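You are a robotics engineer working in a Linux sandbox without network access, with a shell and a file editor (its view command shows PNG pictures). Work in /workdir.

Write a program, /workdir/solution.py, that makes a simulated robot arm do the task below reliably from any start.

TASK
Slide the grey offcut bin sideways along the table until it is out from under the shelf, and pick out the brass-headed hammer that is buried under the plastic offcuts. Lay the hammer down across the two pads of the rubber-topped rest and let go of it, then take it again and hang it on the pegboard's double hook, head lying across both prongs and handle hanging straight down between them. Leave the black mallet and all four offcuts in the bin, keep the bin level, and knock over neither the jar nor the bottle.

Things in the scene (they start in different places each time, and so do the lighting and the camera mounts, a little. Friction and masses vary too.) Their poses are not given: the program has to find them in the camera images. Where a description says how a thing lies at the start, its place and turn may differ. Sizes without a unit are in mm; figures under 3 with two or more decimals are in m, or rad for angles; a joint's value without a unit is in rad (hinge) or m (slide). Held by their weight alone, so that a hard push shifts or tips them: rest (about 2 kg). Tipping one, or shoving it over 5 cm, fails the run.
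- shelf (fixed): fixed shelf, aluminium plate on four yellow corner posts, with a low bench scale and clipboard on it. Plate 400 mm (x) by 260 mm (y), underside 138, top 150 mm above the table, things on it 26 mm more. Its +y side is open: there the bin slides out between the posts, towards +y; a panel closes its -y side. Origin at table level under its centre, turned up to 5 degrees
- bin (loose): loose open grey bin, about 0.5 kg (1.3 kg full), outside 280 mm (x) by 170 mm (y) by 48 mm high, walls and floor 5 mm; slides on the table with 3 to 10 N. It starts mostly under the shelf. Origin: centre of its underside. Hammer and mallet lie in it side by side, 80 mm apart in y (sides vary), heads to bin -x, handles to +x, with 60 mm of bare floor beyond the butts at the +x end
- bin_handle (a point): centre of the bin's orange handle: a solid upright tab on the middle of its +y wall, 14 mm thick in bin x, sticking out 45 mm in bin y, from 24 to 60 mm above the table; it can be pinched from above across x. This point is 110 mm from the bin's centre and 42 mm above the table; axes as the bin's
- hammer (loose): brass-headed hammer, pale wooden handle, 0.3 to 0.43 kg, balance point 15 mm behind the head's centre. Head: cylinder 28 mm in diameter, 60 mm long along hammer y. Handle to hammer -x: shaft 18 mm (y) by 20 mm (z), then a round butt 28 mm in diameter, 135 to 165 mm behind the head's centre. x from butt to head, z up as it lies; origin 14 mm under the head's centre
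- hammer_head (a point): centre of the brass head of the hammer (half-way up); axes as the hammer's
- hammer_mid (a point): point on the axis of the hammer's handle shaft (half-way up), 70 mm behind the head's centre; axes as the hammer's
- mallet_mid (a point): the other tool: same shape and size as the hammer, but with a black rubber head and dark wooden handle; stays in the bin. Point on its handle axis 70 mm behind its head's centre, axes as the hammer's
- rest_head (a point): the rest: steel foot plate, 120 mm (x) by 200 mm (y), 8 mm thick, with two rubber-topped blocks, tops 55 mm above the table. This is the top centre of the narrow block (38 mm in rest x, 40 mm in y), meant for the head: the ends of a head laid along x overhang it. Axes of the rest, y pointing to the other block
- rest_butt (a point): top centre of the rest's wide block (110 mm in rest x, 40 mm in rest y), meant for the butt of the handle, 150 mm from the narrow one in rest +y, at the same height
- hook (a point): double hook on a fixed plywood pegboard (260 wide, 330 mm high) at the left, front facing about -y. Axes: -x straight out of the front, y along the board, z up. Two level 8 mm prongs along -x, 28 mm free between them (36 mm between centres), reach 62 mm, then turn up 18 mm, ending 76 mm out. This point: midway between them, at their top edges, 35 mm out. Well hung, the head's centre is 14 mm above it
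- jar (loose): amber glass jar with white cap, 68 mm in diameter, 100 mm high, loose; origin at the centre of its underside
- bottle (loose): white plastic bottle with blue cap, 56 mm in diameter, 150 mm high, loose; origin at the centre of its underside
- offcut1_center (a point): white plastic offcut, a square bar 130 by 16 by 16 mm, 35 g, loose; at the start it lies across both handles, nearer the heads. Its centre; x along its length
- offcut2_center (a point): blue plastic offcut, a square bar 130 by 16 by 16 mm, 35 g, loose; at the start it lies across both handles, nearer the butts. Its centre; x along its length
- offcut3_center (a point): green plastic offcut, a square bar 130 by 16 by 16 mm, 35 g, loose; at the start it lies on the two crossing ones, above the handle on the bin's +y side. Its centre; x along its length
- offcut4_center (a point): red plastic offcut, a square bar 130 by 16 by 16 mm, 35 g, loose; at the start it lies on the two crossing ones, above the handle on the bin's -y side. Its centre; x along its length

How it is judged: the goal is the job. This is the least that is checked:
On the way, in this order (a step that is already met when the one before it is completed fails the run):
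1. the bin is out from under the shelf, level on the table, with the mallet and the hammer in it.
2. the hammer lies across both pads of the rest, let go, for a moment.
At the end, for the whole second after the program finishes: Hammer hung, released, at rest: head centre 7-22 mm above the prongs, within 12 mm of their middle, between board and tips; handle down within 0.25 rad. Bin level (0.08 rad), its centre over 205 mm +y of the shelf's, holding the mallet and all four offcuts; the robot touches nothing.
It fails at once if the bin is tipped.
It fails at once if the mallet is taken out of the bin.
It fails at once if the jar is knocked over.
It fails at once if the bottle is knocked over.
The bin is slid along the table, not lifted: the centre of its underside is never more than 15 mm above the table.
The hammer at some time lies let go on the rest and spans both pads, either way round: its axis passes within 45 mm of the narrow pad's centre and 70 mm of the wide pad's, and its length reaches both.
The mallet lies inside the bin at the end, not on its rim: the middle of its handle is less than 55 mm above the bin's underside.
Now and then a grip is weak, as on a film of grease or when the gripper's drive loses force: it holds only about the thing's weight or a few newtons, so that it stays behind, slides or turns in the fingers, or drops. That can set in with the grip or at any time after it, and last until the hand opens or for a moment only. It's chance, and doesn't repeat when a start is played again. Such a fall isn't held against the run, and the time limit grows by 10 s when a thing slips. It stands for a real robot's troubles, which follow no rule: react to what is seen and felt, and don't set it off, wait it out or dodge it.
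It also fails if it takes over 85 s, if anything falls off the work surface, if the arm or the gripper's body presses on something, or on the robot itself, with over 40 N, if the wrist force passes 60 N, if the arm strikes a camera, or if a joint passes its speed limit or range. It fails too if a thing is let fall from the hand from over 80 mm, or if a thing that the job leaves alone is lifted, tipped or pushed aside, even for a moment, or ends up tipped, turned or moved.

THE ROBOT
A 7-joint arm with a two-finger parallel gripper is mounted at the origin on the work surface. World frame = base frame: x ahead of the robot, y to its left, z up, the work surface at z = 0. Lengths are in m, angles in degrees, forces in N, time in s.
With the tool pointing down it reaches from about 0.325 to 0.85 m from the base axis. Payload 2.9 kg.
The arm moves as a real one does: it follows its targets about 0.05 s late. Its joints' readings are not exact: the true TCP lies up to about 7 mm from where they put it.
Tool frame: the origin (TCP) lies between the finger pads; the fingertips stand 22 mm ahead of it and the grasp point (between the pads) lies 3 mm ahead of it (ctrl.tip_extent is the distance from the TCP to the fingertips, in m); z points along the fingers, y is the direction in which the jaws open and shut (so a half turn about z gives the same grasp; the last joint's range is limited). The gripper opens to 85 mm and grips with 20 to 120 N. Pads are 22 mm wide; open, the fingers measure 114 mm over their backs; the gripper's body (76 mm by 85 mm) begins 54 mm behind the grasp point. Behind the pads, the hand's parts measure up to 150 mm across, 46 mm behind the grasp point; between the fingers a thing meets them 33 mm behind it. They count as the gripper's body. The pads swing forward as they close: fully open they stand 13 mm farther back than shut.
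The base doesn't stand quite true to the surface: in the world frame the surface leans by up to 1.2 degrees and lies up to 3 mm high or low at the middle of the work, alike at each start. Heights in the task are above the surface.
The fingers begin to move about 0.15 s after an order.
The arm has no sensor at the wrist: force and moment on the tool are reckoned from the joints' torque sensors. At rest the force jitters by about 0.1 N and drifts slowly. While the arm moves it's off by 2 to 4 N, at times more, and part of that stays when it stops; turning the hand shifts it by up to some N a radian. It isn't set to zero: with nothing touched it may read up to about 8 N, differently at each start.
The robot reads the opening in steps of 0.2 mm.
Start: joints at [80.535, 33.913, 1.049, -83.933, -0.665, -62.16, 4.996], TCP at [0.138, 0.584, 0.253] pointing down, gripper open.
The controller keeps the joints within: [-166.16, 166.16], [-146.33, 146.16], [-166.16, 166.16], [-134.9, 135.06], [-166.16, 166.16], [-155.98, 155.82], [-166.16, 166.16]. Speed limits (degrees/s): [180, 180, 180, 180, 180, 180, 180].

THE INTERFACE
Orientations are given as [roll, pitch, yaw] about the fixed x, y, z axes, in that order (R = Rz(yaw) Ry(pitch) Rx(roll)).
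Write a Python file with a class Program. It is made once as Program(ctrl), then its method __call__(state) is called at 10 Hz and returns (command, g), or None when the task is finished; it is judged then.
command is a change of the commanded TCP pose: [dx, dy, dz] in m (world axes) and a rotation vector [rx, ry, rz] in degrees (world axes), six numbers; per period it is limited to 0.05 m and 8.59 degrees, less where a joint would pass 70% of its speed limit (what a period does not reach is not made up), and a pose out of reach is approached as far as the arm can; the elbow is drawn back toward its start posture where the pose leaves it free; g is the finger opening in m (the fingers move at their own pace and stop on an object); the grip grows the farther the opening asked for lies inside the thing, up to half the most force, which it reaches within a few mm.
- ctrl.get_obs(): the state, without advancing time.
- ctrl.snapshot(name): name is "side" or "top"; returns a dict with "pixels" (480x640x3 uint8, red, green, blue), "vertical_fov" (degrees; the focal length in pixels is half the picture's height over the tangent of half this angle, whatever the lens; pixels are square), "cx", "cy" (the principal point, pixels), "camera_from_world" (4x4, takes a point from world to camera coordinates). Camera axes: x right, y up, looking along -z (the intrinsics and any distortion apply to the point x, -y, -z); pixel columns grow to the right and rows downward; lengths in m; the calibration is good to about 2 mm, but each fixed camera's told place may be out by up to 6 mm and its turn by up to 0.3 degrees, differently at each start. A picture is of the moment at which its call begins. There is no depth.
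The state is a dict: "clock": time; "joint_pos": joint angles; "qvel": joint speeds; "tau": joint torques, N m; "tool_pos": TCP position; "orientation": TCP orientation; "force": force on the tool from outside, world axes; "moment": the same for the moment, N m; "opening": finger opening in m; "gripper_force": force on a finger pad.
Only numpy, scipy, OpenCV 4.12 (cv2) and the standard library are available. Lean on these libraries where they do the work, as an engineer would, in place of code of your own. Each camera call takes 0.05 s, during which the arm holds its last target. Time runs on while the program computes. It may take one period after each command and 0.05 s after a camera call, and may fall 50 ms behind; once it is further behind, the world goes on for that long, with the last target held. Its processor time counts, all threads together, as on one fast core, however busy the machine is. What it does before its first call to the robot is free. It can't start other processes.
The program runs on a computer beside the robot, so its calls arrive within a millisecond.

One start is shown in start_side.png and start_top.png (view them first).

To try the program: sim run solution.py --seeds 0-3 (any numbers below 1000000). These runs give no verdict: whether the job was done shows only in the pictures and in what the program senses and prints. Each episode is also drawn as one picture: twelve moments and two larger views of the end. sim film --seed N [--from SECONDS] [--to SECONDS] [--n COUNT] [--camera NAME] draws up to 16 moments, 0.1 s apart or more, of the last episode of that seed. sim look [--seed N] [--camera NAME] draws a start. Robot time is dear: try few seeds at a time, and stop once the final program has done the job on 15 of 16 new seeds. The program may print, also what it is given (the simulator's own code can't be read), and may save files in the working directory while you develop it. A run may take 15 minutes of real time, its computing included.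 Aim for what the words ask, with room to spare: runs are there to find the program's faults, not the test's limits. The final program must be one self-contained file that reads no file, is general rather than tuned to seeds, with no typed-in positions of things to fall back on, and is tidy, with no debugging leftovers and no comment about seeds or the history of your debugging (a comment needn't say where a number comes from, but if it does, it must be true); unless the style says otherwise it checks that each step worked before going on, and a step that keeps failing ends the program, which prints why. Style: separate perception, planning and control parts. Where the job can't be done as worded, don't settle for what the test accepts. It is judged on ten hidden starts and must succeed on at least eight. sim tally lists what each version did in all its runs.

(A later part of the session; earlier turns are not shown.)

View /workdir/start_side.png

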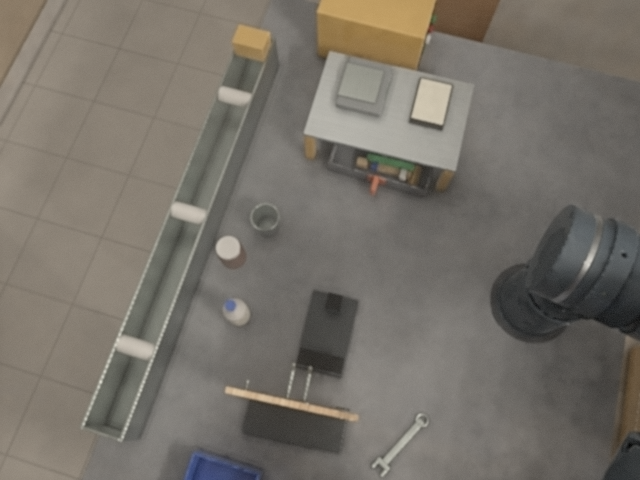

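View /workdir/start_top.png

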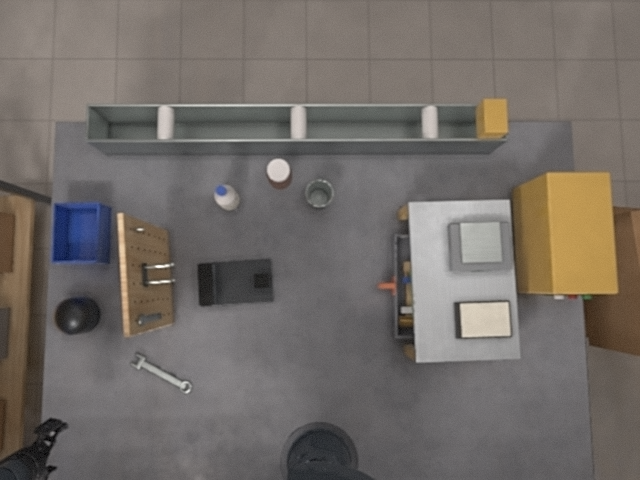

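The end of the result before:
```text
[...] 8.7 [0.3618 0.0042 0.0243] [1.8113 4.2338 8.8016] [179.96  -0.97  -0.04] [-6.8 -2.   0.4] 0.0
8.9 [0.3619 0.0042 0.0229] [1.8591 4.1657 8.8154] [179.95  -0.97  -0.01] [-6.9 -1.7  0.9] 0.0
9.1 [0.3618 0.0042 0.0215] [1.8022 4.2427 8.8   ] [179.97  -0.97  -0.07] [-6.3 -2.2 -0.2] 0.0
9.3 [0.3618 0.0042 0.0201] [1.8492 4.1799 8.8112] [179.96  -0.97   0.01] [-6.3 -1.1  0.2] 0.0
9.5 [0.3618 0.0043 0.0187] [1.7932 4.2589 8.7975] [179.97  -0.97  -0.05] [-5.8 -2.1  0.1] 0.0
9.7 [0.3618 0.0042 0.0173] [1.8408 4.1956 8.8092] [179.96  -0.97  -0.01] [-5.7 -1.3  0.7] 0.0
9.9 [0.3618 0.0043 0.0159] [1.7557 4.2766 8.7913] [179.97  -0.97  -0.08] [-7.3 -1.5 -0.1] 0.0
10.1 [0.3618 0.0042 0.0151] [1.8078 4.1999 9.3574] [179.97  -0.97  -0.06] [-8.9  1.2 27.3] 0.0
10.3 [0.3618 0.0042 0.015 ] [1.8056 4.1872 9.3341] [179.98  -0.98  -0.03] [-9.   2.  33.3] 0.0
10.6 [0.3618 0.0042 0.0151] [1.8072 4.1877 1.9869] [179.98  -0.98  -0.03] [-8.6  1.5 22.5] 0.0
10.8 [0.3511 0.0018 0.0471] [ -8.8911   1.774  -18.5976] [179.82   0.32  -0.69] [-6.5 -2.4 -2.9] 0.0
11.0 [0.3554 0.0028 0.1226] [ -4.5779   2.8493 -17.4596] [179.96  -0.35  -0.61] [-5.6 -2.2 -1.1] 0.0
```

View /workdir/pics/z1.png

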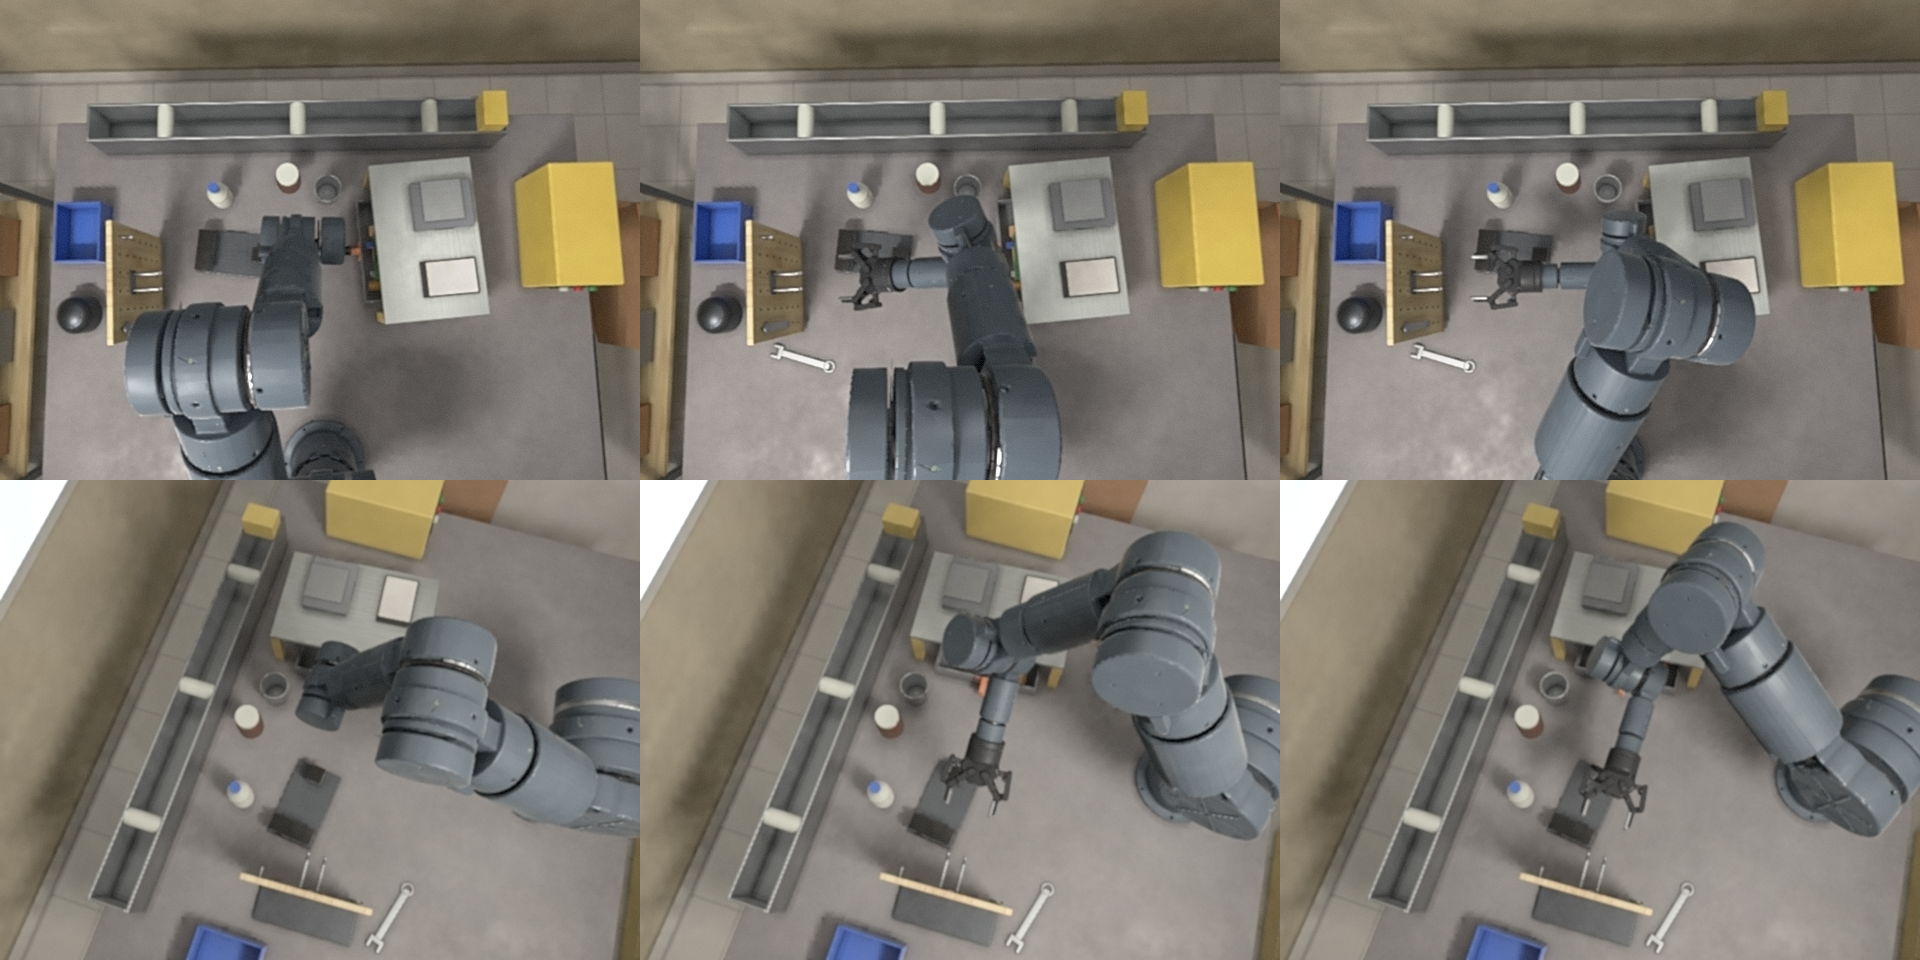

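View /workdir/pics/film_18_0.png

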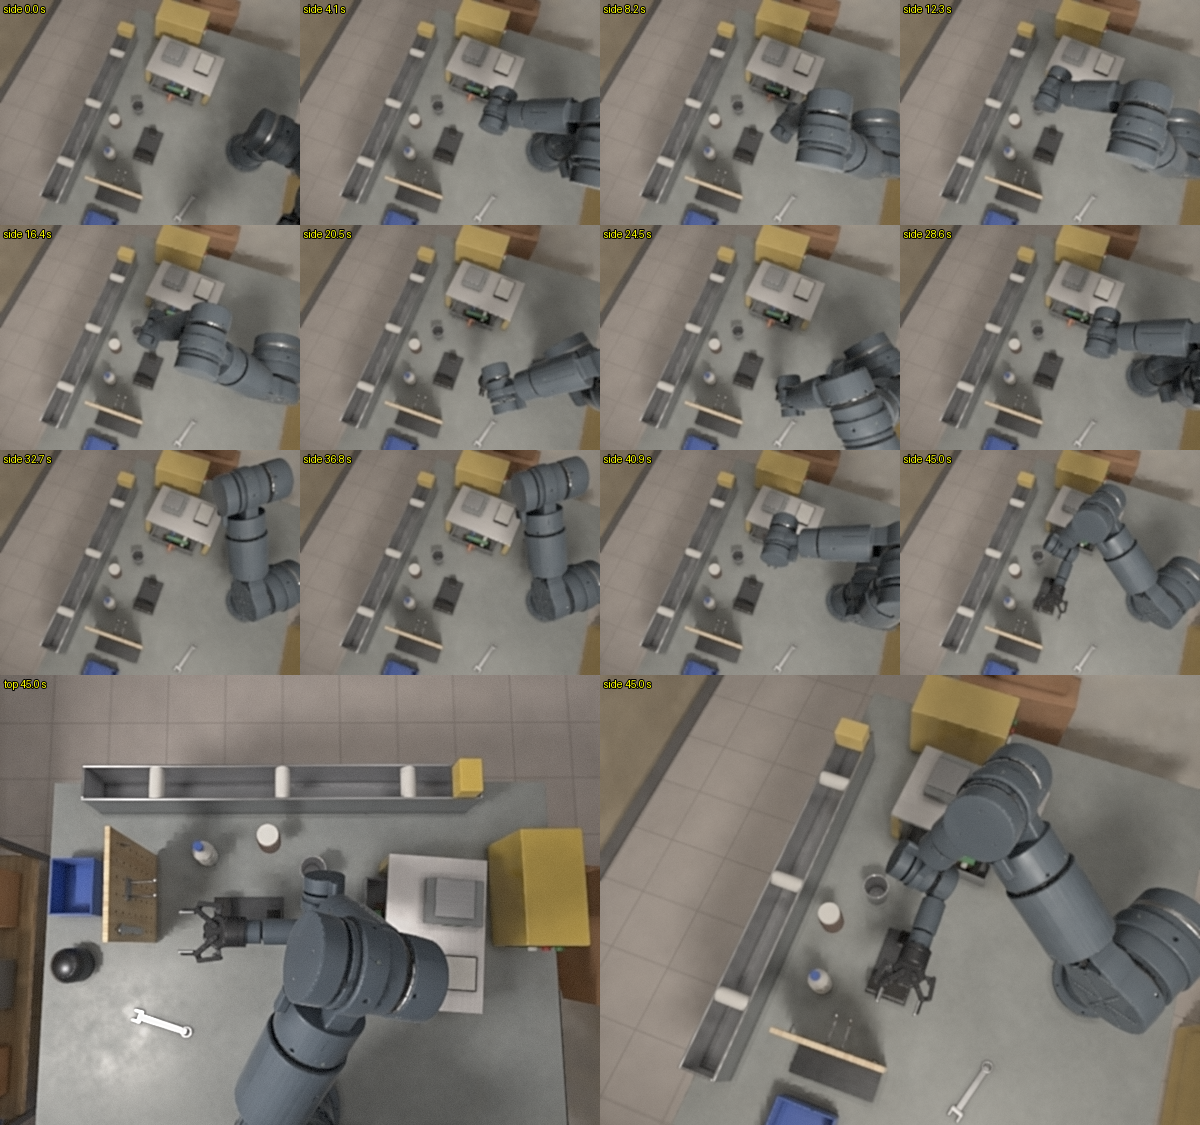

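```bash
cd /workdir; cat > dev/kin.py <<'E'
import pickle,glob,numpy as np
from scipy.spatial.transform import Rotation as Rot
from scipy.optimize import least_squares
np.set_printoptions(precision=4,suppress=True,linewidth=200)
L=pickle.load(open(sorted(glob.glob('data/e1*'))[0],'rb'))['log'][::3]
Q=np.radians([l['joint_pos'] for l in L]);P=np.array([l['tool_pos'] for l in L]);O=Rot.from_euler('xyz',[l['orientation'] for l in L],degrees=True)
import itertools
best=[]
for sg in itertools.product([1,-1],repeat=6):
    sg=(1,)+sg
    R=Rot.identity(len(Q))
    for j,a in enumerate('zyzyzyz'): R=R*Rot.from_euler(a,sg[j]*Q[:,j:j+1])
    D=R.inv()*O; best.append(((D*D.mean().inv()).magnitude().mean(),sg,D.mean().as_euler('xyz',degrees=True)))
best.sort(key=lambda b:b[0]);print(best[:2])
sg=best[0][1];R=Rot.identity(len(Q));A=[]
for j,a in enumerate('zyzyzyz'):
    R=R*Rot.from_euler(a,sg[j]*Q[:,j:j+1]);A.append(R.as_matrix())
M=np.concatenate([np.tile(np.array([[0],[0],[1.]]),(len(Q),1,1)),A[0][:,:,:2],A[1][:,:,[0,2]],A[2][:,:,:2],A[3][:,:,[0,2]],A[4][:,:,:2],A[5][:,:,[0,2]],A[6][:,:,:2]],2).reshape(len(Q)*3,-1)
x,*_=np.linalg.lstsq(M,P.ravel(),rcond=None);print(x,np.abs(M@x-P.ravel()).max())
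E
python3 dev/kin.py
cat > dev/v.py <<'E'
import pickle,cv2,numpy as np
np.set_printoptions(precision=4,suppress=True,linewidth=200)
def load(i): return pickle.load(open(f'data/s{i}.pkl','rb'))
def Pm(s):
    f=240/np.tan(np.radians(s['vertical_fov'])/2)
    return np.array([[f,0,s['cx']],[0,f,s['cy']],[0,0,1]])@np.diag([1,-1,-1])@s['camera_from_world'][:3]
def ortho(s,z,x0,x1,y0,y1,r=.001):
    H=Pm(s)@np.array([[0,-r,x1],[-r,0,y1],[0,0,z],[0,0,1]])
    return cv2.warpPerspective(s['pixels'],H,(round((y1-y0)/r),round((x1-x0)/r)),flags=cv2.INTER_CUBIC|cv2.WARP_INVERSE_MAP)[...,::-1]
if __name__=='__main__':
    D=[load(i) for i in range(16)]
    for n in('top','side'):
        print(np.array([np.linalg.inv(d[n][0]['camera_from_world'])[:3,3] for d in D]).mean(0))
    ims=[np.hstack([ortho(d[n][0],.326,.25,.8,.28,.52,.001) for n in('top','side')]) for d in D]
    cv2.imwrite('pics/z1.png',np.vstack([np.hstack(ims[i:i+4]) for i in(0,4,8,12)]))
    ims=[ortho(d['top'][0],.05,.25,.85,-.5,.45,.002) for d in D]
    cv2.imwrite('pics/z2.png',np.vstack([np.hstack(ims[i:i+4]) for i in(0,4,8,12)]))
E
python3 dev/v.py
```

View /workdir/pics/z1.png

View /workdir/pics/z2.png

```text
[(np.float64(3.693737059786161e-16), (1, 1, 1, -1, 1, -1, 1), array([   0.    ,    0.    , -179.9993])), (np.float64(0.15229803453197216), (1, -1, 1, 1, 1, 1, 1), array([ -0.0632,   4.0765, 179.9985]))]
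[ 0.3712  0.      0.1266 -0.      0.4755  0.     -0.0993  0.      0.3737  0.     -0.074   0.      0.3371 -0.     -0.    ] 1.2212453270876722e-15
[0.4476 0.0112 1.2998]
[0.4218 0.4182 1.4461]
```

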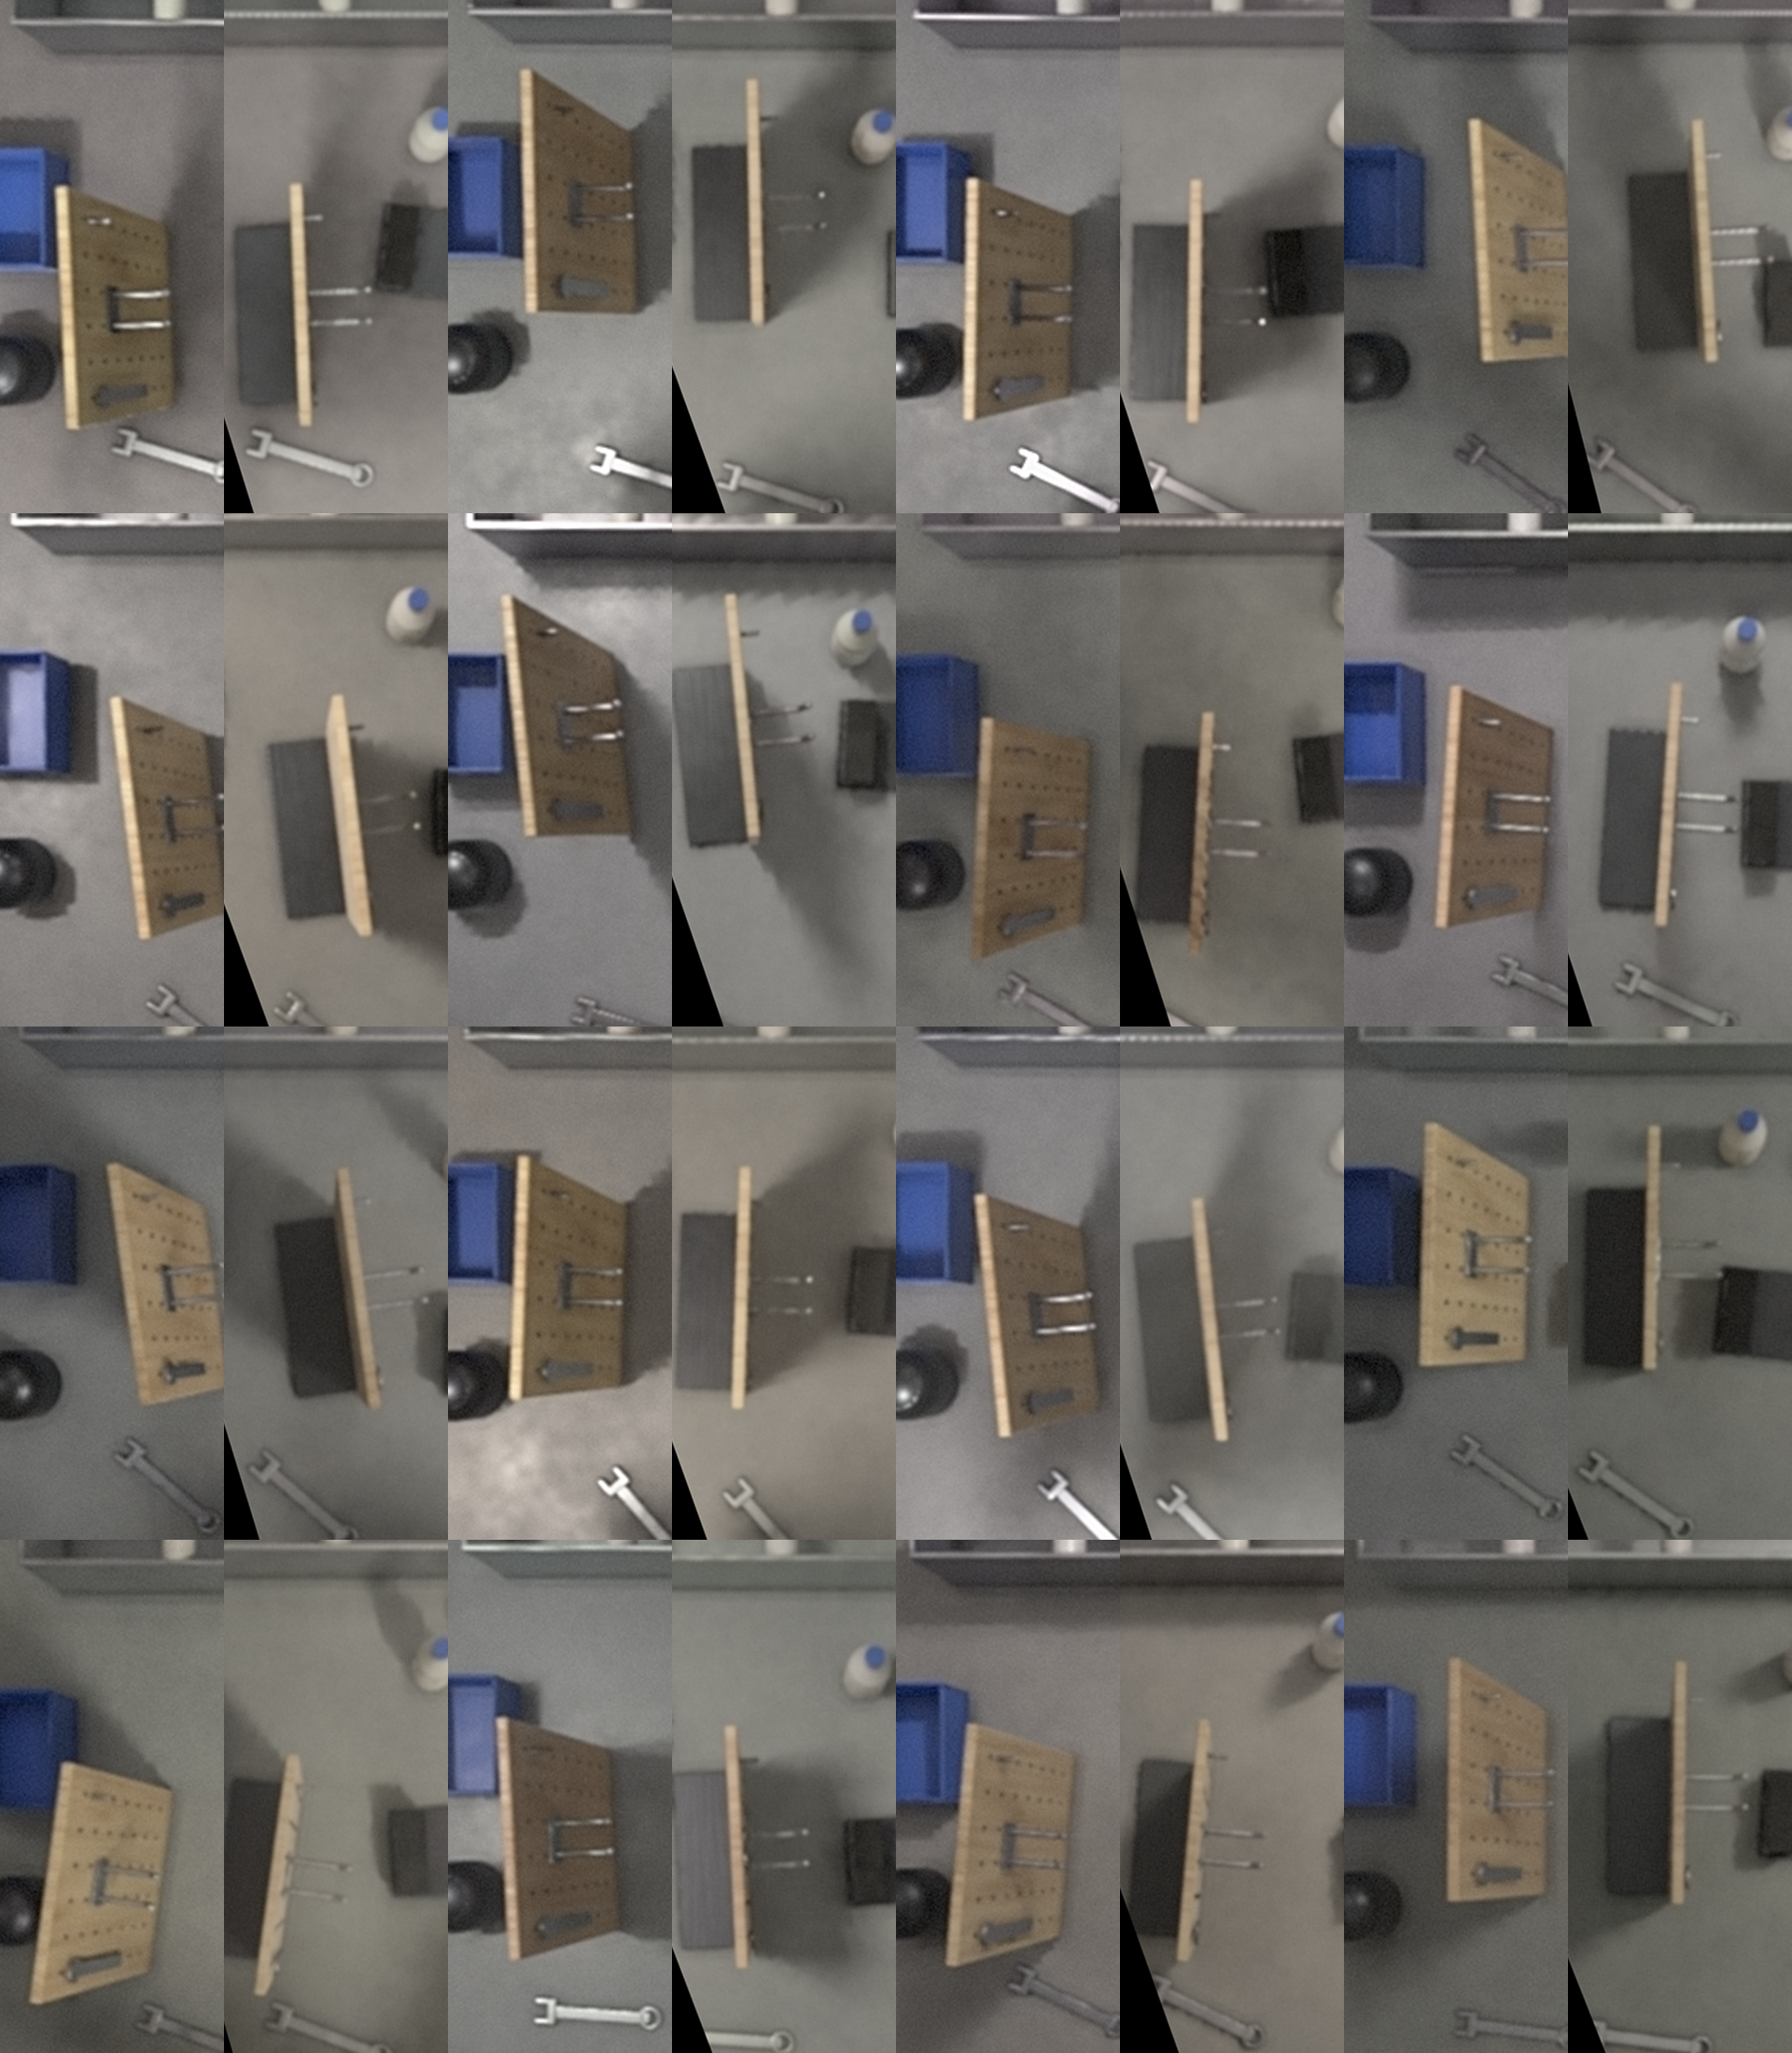

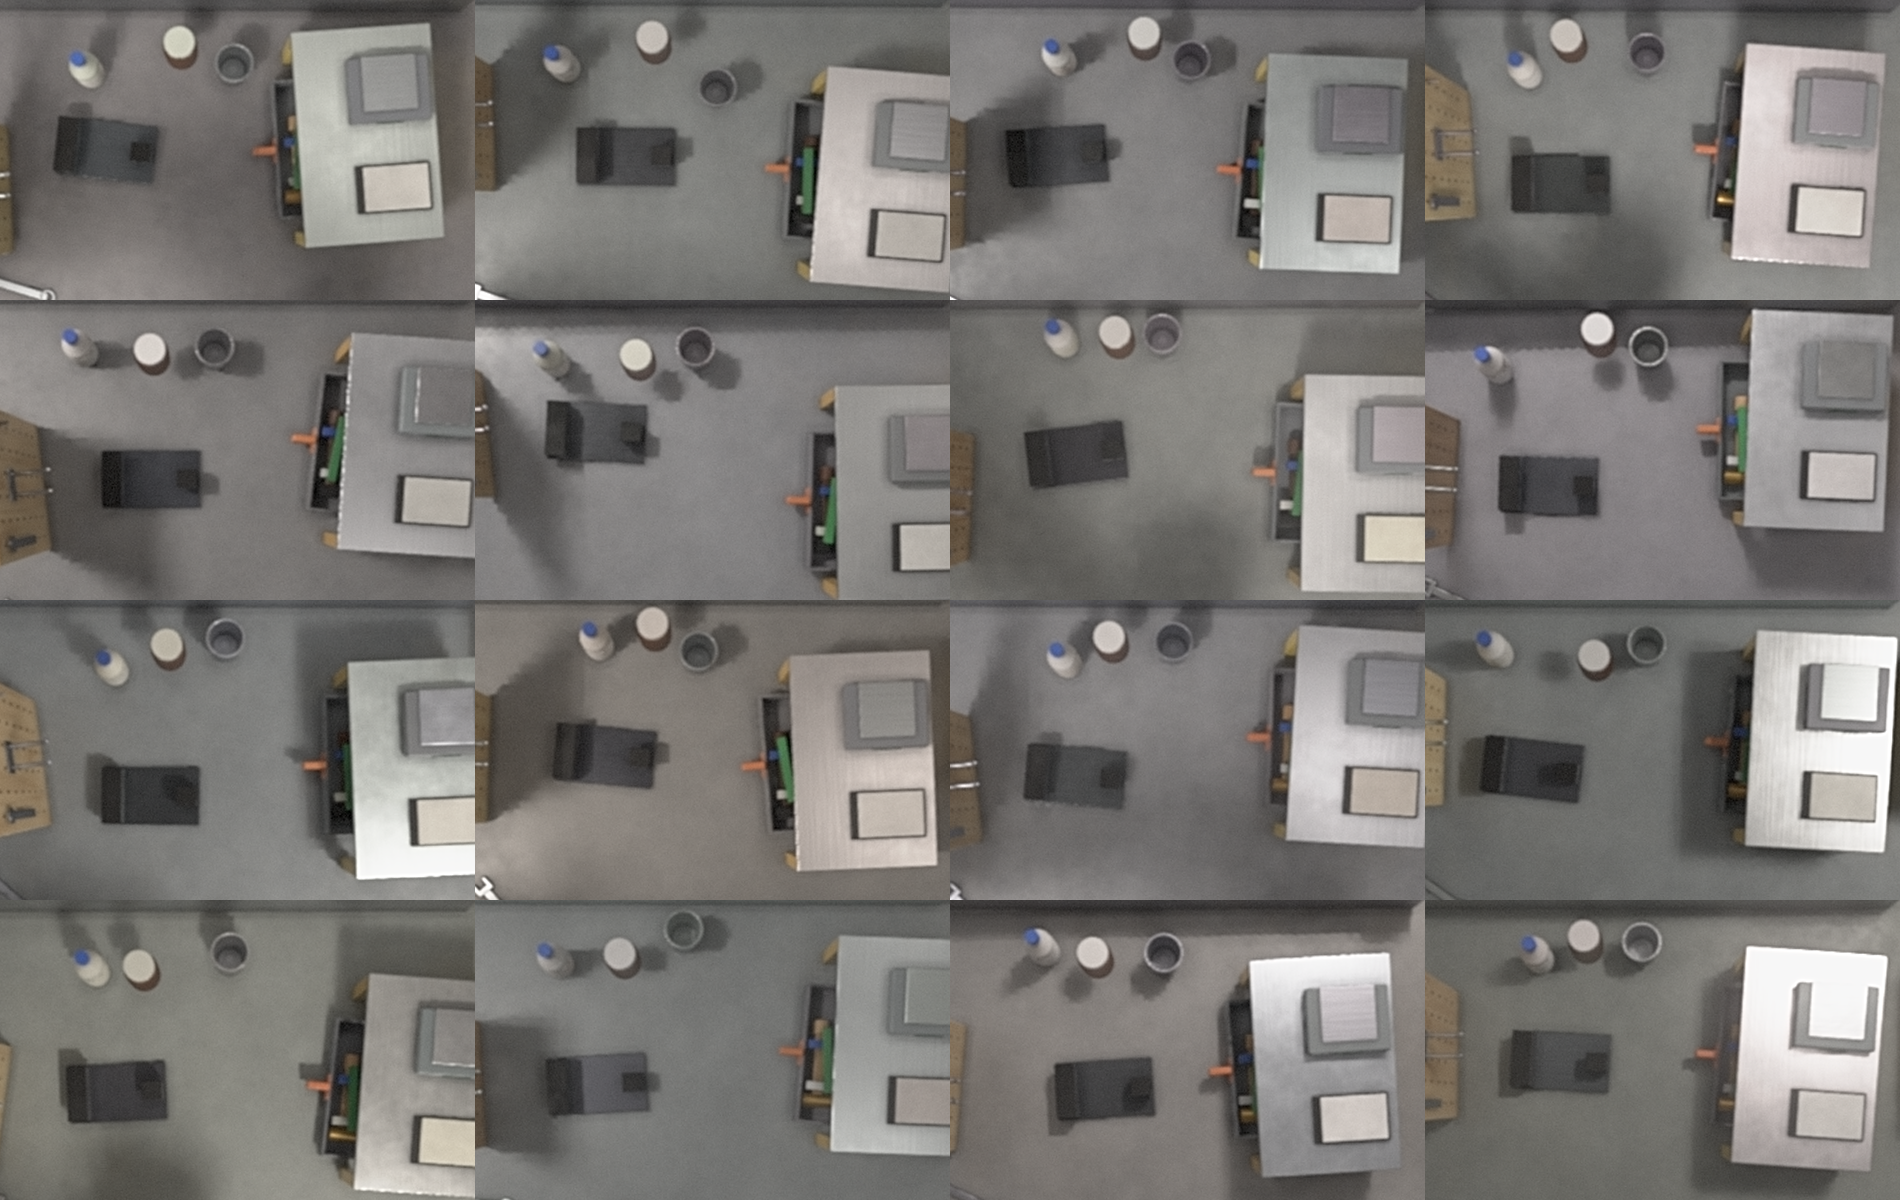

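```bash
cd /workdir; cat > dev/p0.py <<'E'
import itertools

import cv2
import numpy as np
from scipy.optimize import least_squares
from scipy.spatial.transform import Rotation

cv2.setNumThreads(1)
UP = np.array([0.0, 0.0, 1.0])
TABLE_Z = -0.004

class Failure(Exception):
    pass

def box(x, y, z):
    """Corners of the box that spans the given (low, high) ranges."""
    return np.array(list(itertools.product(x, y, z)), float)

class Pose:
    """Position and [yaw, pitch, roll] (rad) of a thing."""
    def __init__(self, p, yaw=0.0, pitch=0.0, roll=0.0):
        self.p = np.array(p, float)
        self.yaw, self.pitch, self.roll = yaw, pitch, roll
        self.R = Rotation.from_euler("ZYX", [yaw, pitch, roll]).as_matrix()
    def vector(self):
        return np.r_[self.p, self.yaw, self.pitch, self.roll]
    def to_world(self, points):
        return np.asarray(points) @ self.R.T + self.p
    def to_local(self, points):
        return (np.asarray(points) - self.p) @ self.R

class View:
    def __init__(self, shot, shift=np.zeros(3)):
        f = shot["pixels"].shape[0] / 2 / np.tan(np.radians(shot["vertical_fov"]) / 2)
        K = np.array([[f, 0, shot["cx"]], [0, f, shot["cy"]], [0, 0, 1]]) @ np.diag([1, -1, -1])
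        self.P = K @ np.asarray(shot["camera_from_world"])[:3]
        self.P[:, 3] -= self.P[:, :3] @ shift
        self.eye = -np.linalg.solve(self.P[:, :3], self.P[:, 3])
        self.rgb = shot["pixels"].astype(np.float32)
        self.grey = self.rgb.mean(2)
    def project(self, points):
        h = points @ self.P[:, :3].T + self.P[:, 3]
        return h[..., :2] / h[..., 2:]
    def at_height(self, point, z):
        return self.eye + (point - self.eye) * (z - self.eye[2]) / (point[2] - self.eye[2])

class Grid:
    def __init__(self, x, y, z, step):
        self.shape = (round((y[1]-y[0])/step), round((x[1]-x[0])/step))
        self.M = np.array([[step,0,x[0]],[0,step,y[0]],[0,0,z],[0,0,1]])
        self.step = step
    def warp(self, view, image):
        return cv2.warpPerspective(image, view.P @ self.M, self.shape[::-1], flags=cv2.INTER_LINEAR | cv2.WARP_INVERSE_MAP)
    def world(self, col, row):
        return np.stack([col, row, np.ones_like(col)], -1) @ self.M[:3].T

def sample(image, uv):
    uv = uv.astype(np.float32)
    return cv2.remap(image, uv[..., 0], uv[..., 1], cv2.INTER_CUBIC)

def covered(hull, uv, margin):
    """Which image points lie inside a convex polygon grown by `margin` pixels."""
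    d = np.roll(hull, -1, 0) - hull
    n = np.c_[d[:, 1], -d[:, 0]] / np.linalg.norm(d, axis=1)[:, None]
    return (uv @ n.T - (hull * n).sum(1)).max(1) < margin

def outline(view, solids, pose, hidden_by=()):
    """Points (thing's frame) on the outline of convex solids, with outward image normals."""
    uvs = [view.project(pose.to_world(s)) for s in solids] + [view.project(s) for s in hidden_by]
    rings = [cv2.convexHull(uv.astype(np.float32), returnPoints=False)[:, 0] for uv in uvs]
    points, normals = [], []
    for i, solid in enumerate(solids):
        a, b = rings[i], np.roll(rings[i], -1)
        d = uvs[i][b] - uvs[i][a]
        length = np.linalg.norm(d, axis=1)
        at = np.arange(0.5, length.sum(), max(1.5, length.sum() / 120))
        k = np.searchsorted(np.cumsum(length), at)
        t = 1 - (np.cumsum(length)[k] - at) / length[k]
        p = solid[a[k]] + t[:, None] * (solid[b[k]] - solid[a[k]])
        uv = view.project(pose.to_world(p))
        keep = np.ones(len(p), bool)
        for j in range(len(uvs)):
            if j != i:
                keep &= ~covered(uvs[j][rings[j]], uv, 1.0)
        points.append(p[keep])
        normals.append((np.c_[d[k, 1], -d[k, 0]] / length[k, None])[keep])
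    return np.vstack(points), np.vstack(normals)

def fit_outline(views, images, solids, pose, free, contrast, reaches=(5, 3, 2), hidden_by=(), signed=True):
    free = list(free)
    for reach in reaches:
        steps = np.arange(-reach - 1, reach + 1.01, 0.5)
        found, total = [], 0
        for view, image in zip(views, images):
            points, normals = outline(view, solids, pose, hidden_by)
            if not len(points):
                continue
            uv = view.project(pose.to_world(points))
            profile = sample(image, uv[:, None] + steps[:, None] * normals[:, None])
            fall = profile[:, :-2] - profile[:, 2:]
            fall = fall if signed else np.abs(fall)
            k = (fall[:, 1:-1] * (1 - 0.4 * (steps[2:-2] / reach) ** 2)).argmax(1) + 1
            a, b, c = (fall[np.arange(len(k)), k + i] for i in (-1, 0, 1))
            offset = steps[k + 1] + 0.5 * np.clip((c - a) / (2 * np.maximum(2 * b - a - c, 1e-6)), -1, 1)
            ok = b > contrast
            found.append((view, points[ok], normals[ok], (uv + offset[:, None] * normals)[ok]))
            total += len(ok)
        if sum(len(f[1]) for f in found) < 10:
            return pose, 0.0
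        start = pose.vector()
        def moved(x):
            v = start.copy()
            v[free] += x
            return Pose(v[:3], *v[3:])
        def misfit(x):
            trial = moved(x)
            return np.concatenate([((v.project(trial.to_world(p)) - uv) * n).sum(1) for v, p, n, uv in found] + [x * 5])
        result = least_squares(misfit, np.zeros(len(free)), loss="cauchy", f_scale=reach / 5, x_scale="jac", max_nfev=8, ftol=1e-3)
        pose = moved(result.x)
    return pose, np.sum(np.abs(result.fun[:-len(free)]) < 0.8) / total

X, Y, Z, YAW, PITCH, ROLL = range(6)
PLANAR = (X, Y, YAW)

def largest_blob(mask, grid):
    count, labels, stats, _ = cv2.connectedComponentsWithStats(mask.astype(np.uint8))
    if count < 2:
        return np.zeros((0, 3))
    rows, cols = np.nonzero(labels == 1 + stats[1:, cv2.CC_STAT_AREA].argmax())
    return grid.world(cols, rows)

def search_rectangle(views, grid, size, yaws, polarity):
    """Pose of the level rectangle whose sides have the best edge support."""
    gradients = []
    for view in views:
        g = cv2.GaussianBlur(grid.warp(view, np.log(view.grey + 20)), (0, 0), 0.8)
        gradients.append([cv2.Sobel(g, cv2.CV_32F, *d) / 8 for d in ((1, 0), (0, 1))])
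    half = np.array(size) / 2 / grid.step
    best = (-np.inf,)
    for yaw in yaws:
        axes = Pose(np.zeros(3), yaw).R[:2, :2].T
        c = np.ceil(np.abs(axes.T) @ half).astype(int) + 1
        score = 0
        for i in (0, 1):
            slopes = [np.tanh((gx * axes[i, 0] + gy * axes[i, 1]) / 0.04) for gx, gy in gradients]
            slope = sum(slopes if polarity else map(np.abs, slopes))
            kernel = np.zeros(2 * c[::-1] + 1, np.float32)
            for side in (-1, 1):
                ends = [tuple(map(int, np.round(c + side * half[i] * axes[i] + e * half[1 - i] * axes[1 - i]))) for e in (-1, 1)]
                cv2.line(kernel, *ends, -polarity * side if polarity else 1)
            score = score + cv2.matchTemplate(slope, kernel, cv2.TM_CCORR)
        _, value, _, (col, row) = cv2.minMaxLoc(score)
        if value > best[0]:
            best = (value, Pose(grid.world(col + c[0], row + c[1]), yaw))
    return best[1]

SHELF = [box((-.2, .2), (-.13, .13), (.149, .150))]
REST = [box((-.06, .06), (-.025, .175), (0, .008)), box((-.019, .019), (-.02, .02), (.008, .055)), box((-.055, .055), (.13, .17), (.008, .055))]
BOARD = [box((0, .012), (-.13, .13), (0, .33))]
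def on_table(p): return np.array([p[0],p[1],TABLE_Z])
def warm(v): return v.rgb[...,0]-v.rgb[...,2]
def find_shelf(views):
    p = search_rectangle(views, Grid((.2,.88),(-.58,-.08),TABLE_Z+.15,.004), (.4,.26), np.radians(np.arange(-6,6.1,2)), 0)
    return [fit_outline([v],[v.grey],SHELF,Pose(on_table(p.p),p.yaw),PLANAR,2,signed=False) for v in views]
def find_rest(views):
    p = search_rectangle(views, Grid((.3,.76),(-.02,.44),TABLE_Z+.02,.004), (.12,.2), np.radians(np.arange(-12,12.1,3)), -1)
    return [fit_outline([v],[-v.grey],REST,Pose(on_table(p.to_world([0,-.075,0])),p.yaw),PLANAR,2) for v in views]
def find_board(views):
    v=views[1]
    grid=Grid((.22,.82),(.3,.56),TABLE_Z+.33,.003)
    pts=largest_blob(grid.warp(v,warm(v)/(v.grey+20))>.3,grid)
    dx,dy,x,y=cv2.fitLine(pts[:,:2].astype(np.float32),cv2.DIST_L2,0,.01,.01)[:,0]
    p=Pose([x,y-.006,TABLE_Z],np.arctan(dy/dx)+np.pi/2)
    return [fit_outline([v],[warm(v)],BOARD,p,PLANAR,3,(8,5,3,2)) for v in views]
E
cat > dev/t0.py <<'E'
import sys,time,pickle; sys.path.insert(0,'dev')
from p0 import *
np.set_printoptions(precision=1,suppress=True,linewidth=200)
out=[];A=[]
for i in range(16):
    d=pickle.load(open(f'data/s{i}.pkl','rb')); V=[View(d[n][0]) for n in('top','side')]
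    ims=[cv2.resize(v.rgb[...,::-1].astype('uint8'),None,fx=2,fy=2,interpolation=cv2.INTER_CUBIC) for v in V]
    row=[];a=[]
    for f,S in((find_shelf,SHELF),(find_rest,REST),(find_board,BOARD)):
        t=time.process_time(); r=f(V); t=time.process_time()-t
        (p,q),(p2,q2)=r; a+=[*(p2.p-p.p)[:2]*1000,np.degrees(p2.yaw-p.yaw)]
        row.append('%4.0f %4.0f %5.1f d %5.1f %5.1f %4.1f q %.2f %.2f t%.2f'%(*p.p[:2]*1000,np.degrees(p.yaw),*a[-3:],q,q2,t))
        for v,im,(p,q) in zip(V,ims,r):
            for u in v.project(p.to_world(outline(v,S,p)[0])): im[tuple(np.clip(np.round(u[::-1]*2+.5).astype(int),0,959))]=(0,0,255)
    print(i,' | '.join(row)); A.append(a)
    out.append(np.hstack([ims[0][250:730,180:1100],cv2.rotate(ims[1][50:950,420:960],cv2.ROTATE_90_CLOCKWISE)[:480]]))
print(np.mean(A,0),np.std(A,0))
cv2.imwrite('pics/z1.png',np.vstack([out[i] for i in(0,4,6,10)]))
E
OMP_NUM_THREADS=1 python3 dev/t0.py
```

View /workdir/pics/z1.png

```text
Traceback (most recent call last):
  File "/workdir/dev/t0.py", line 10, in <module>
    t=time.process_time(); r=f(V); t=time.process_time()-t
                             ~^^^
  File "/workdir/dev/p0.py", line 163, in find_shelf
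    p = search_rectangle(views, Grid((.2,.88),(-.58,-.08),TABLE_Z+.15,.004), (.4,.26), np.radians(np.arange(-6,6.1,2)), 0)
  File "/workdir/dev/p0.py", line 151, in search_rectangle
    score = score + cv2.matchTemplate(slope, kernel, cv2.TM_CCORR)
                    ~~~~~~~~~~~~~~~~~^^^^^^^^^^^^^^^^^^^^^^^^^^^^^
cv2.error: OpenCV(4.12.0) /io/opencv/modules/imgproc/src/templmatch.cpp:1168: error: (-215:Assertion failed) (depth == CV_8U || depth == CV_32F) && type == _templ.type() && _img.dims() <= 2 in function 'matchTemplate'
```

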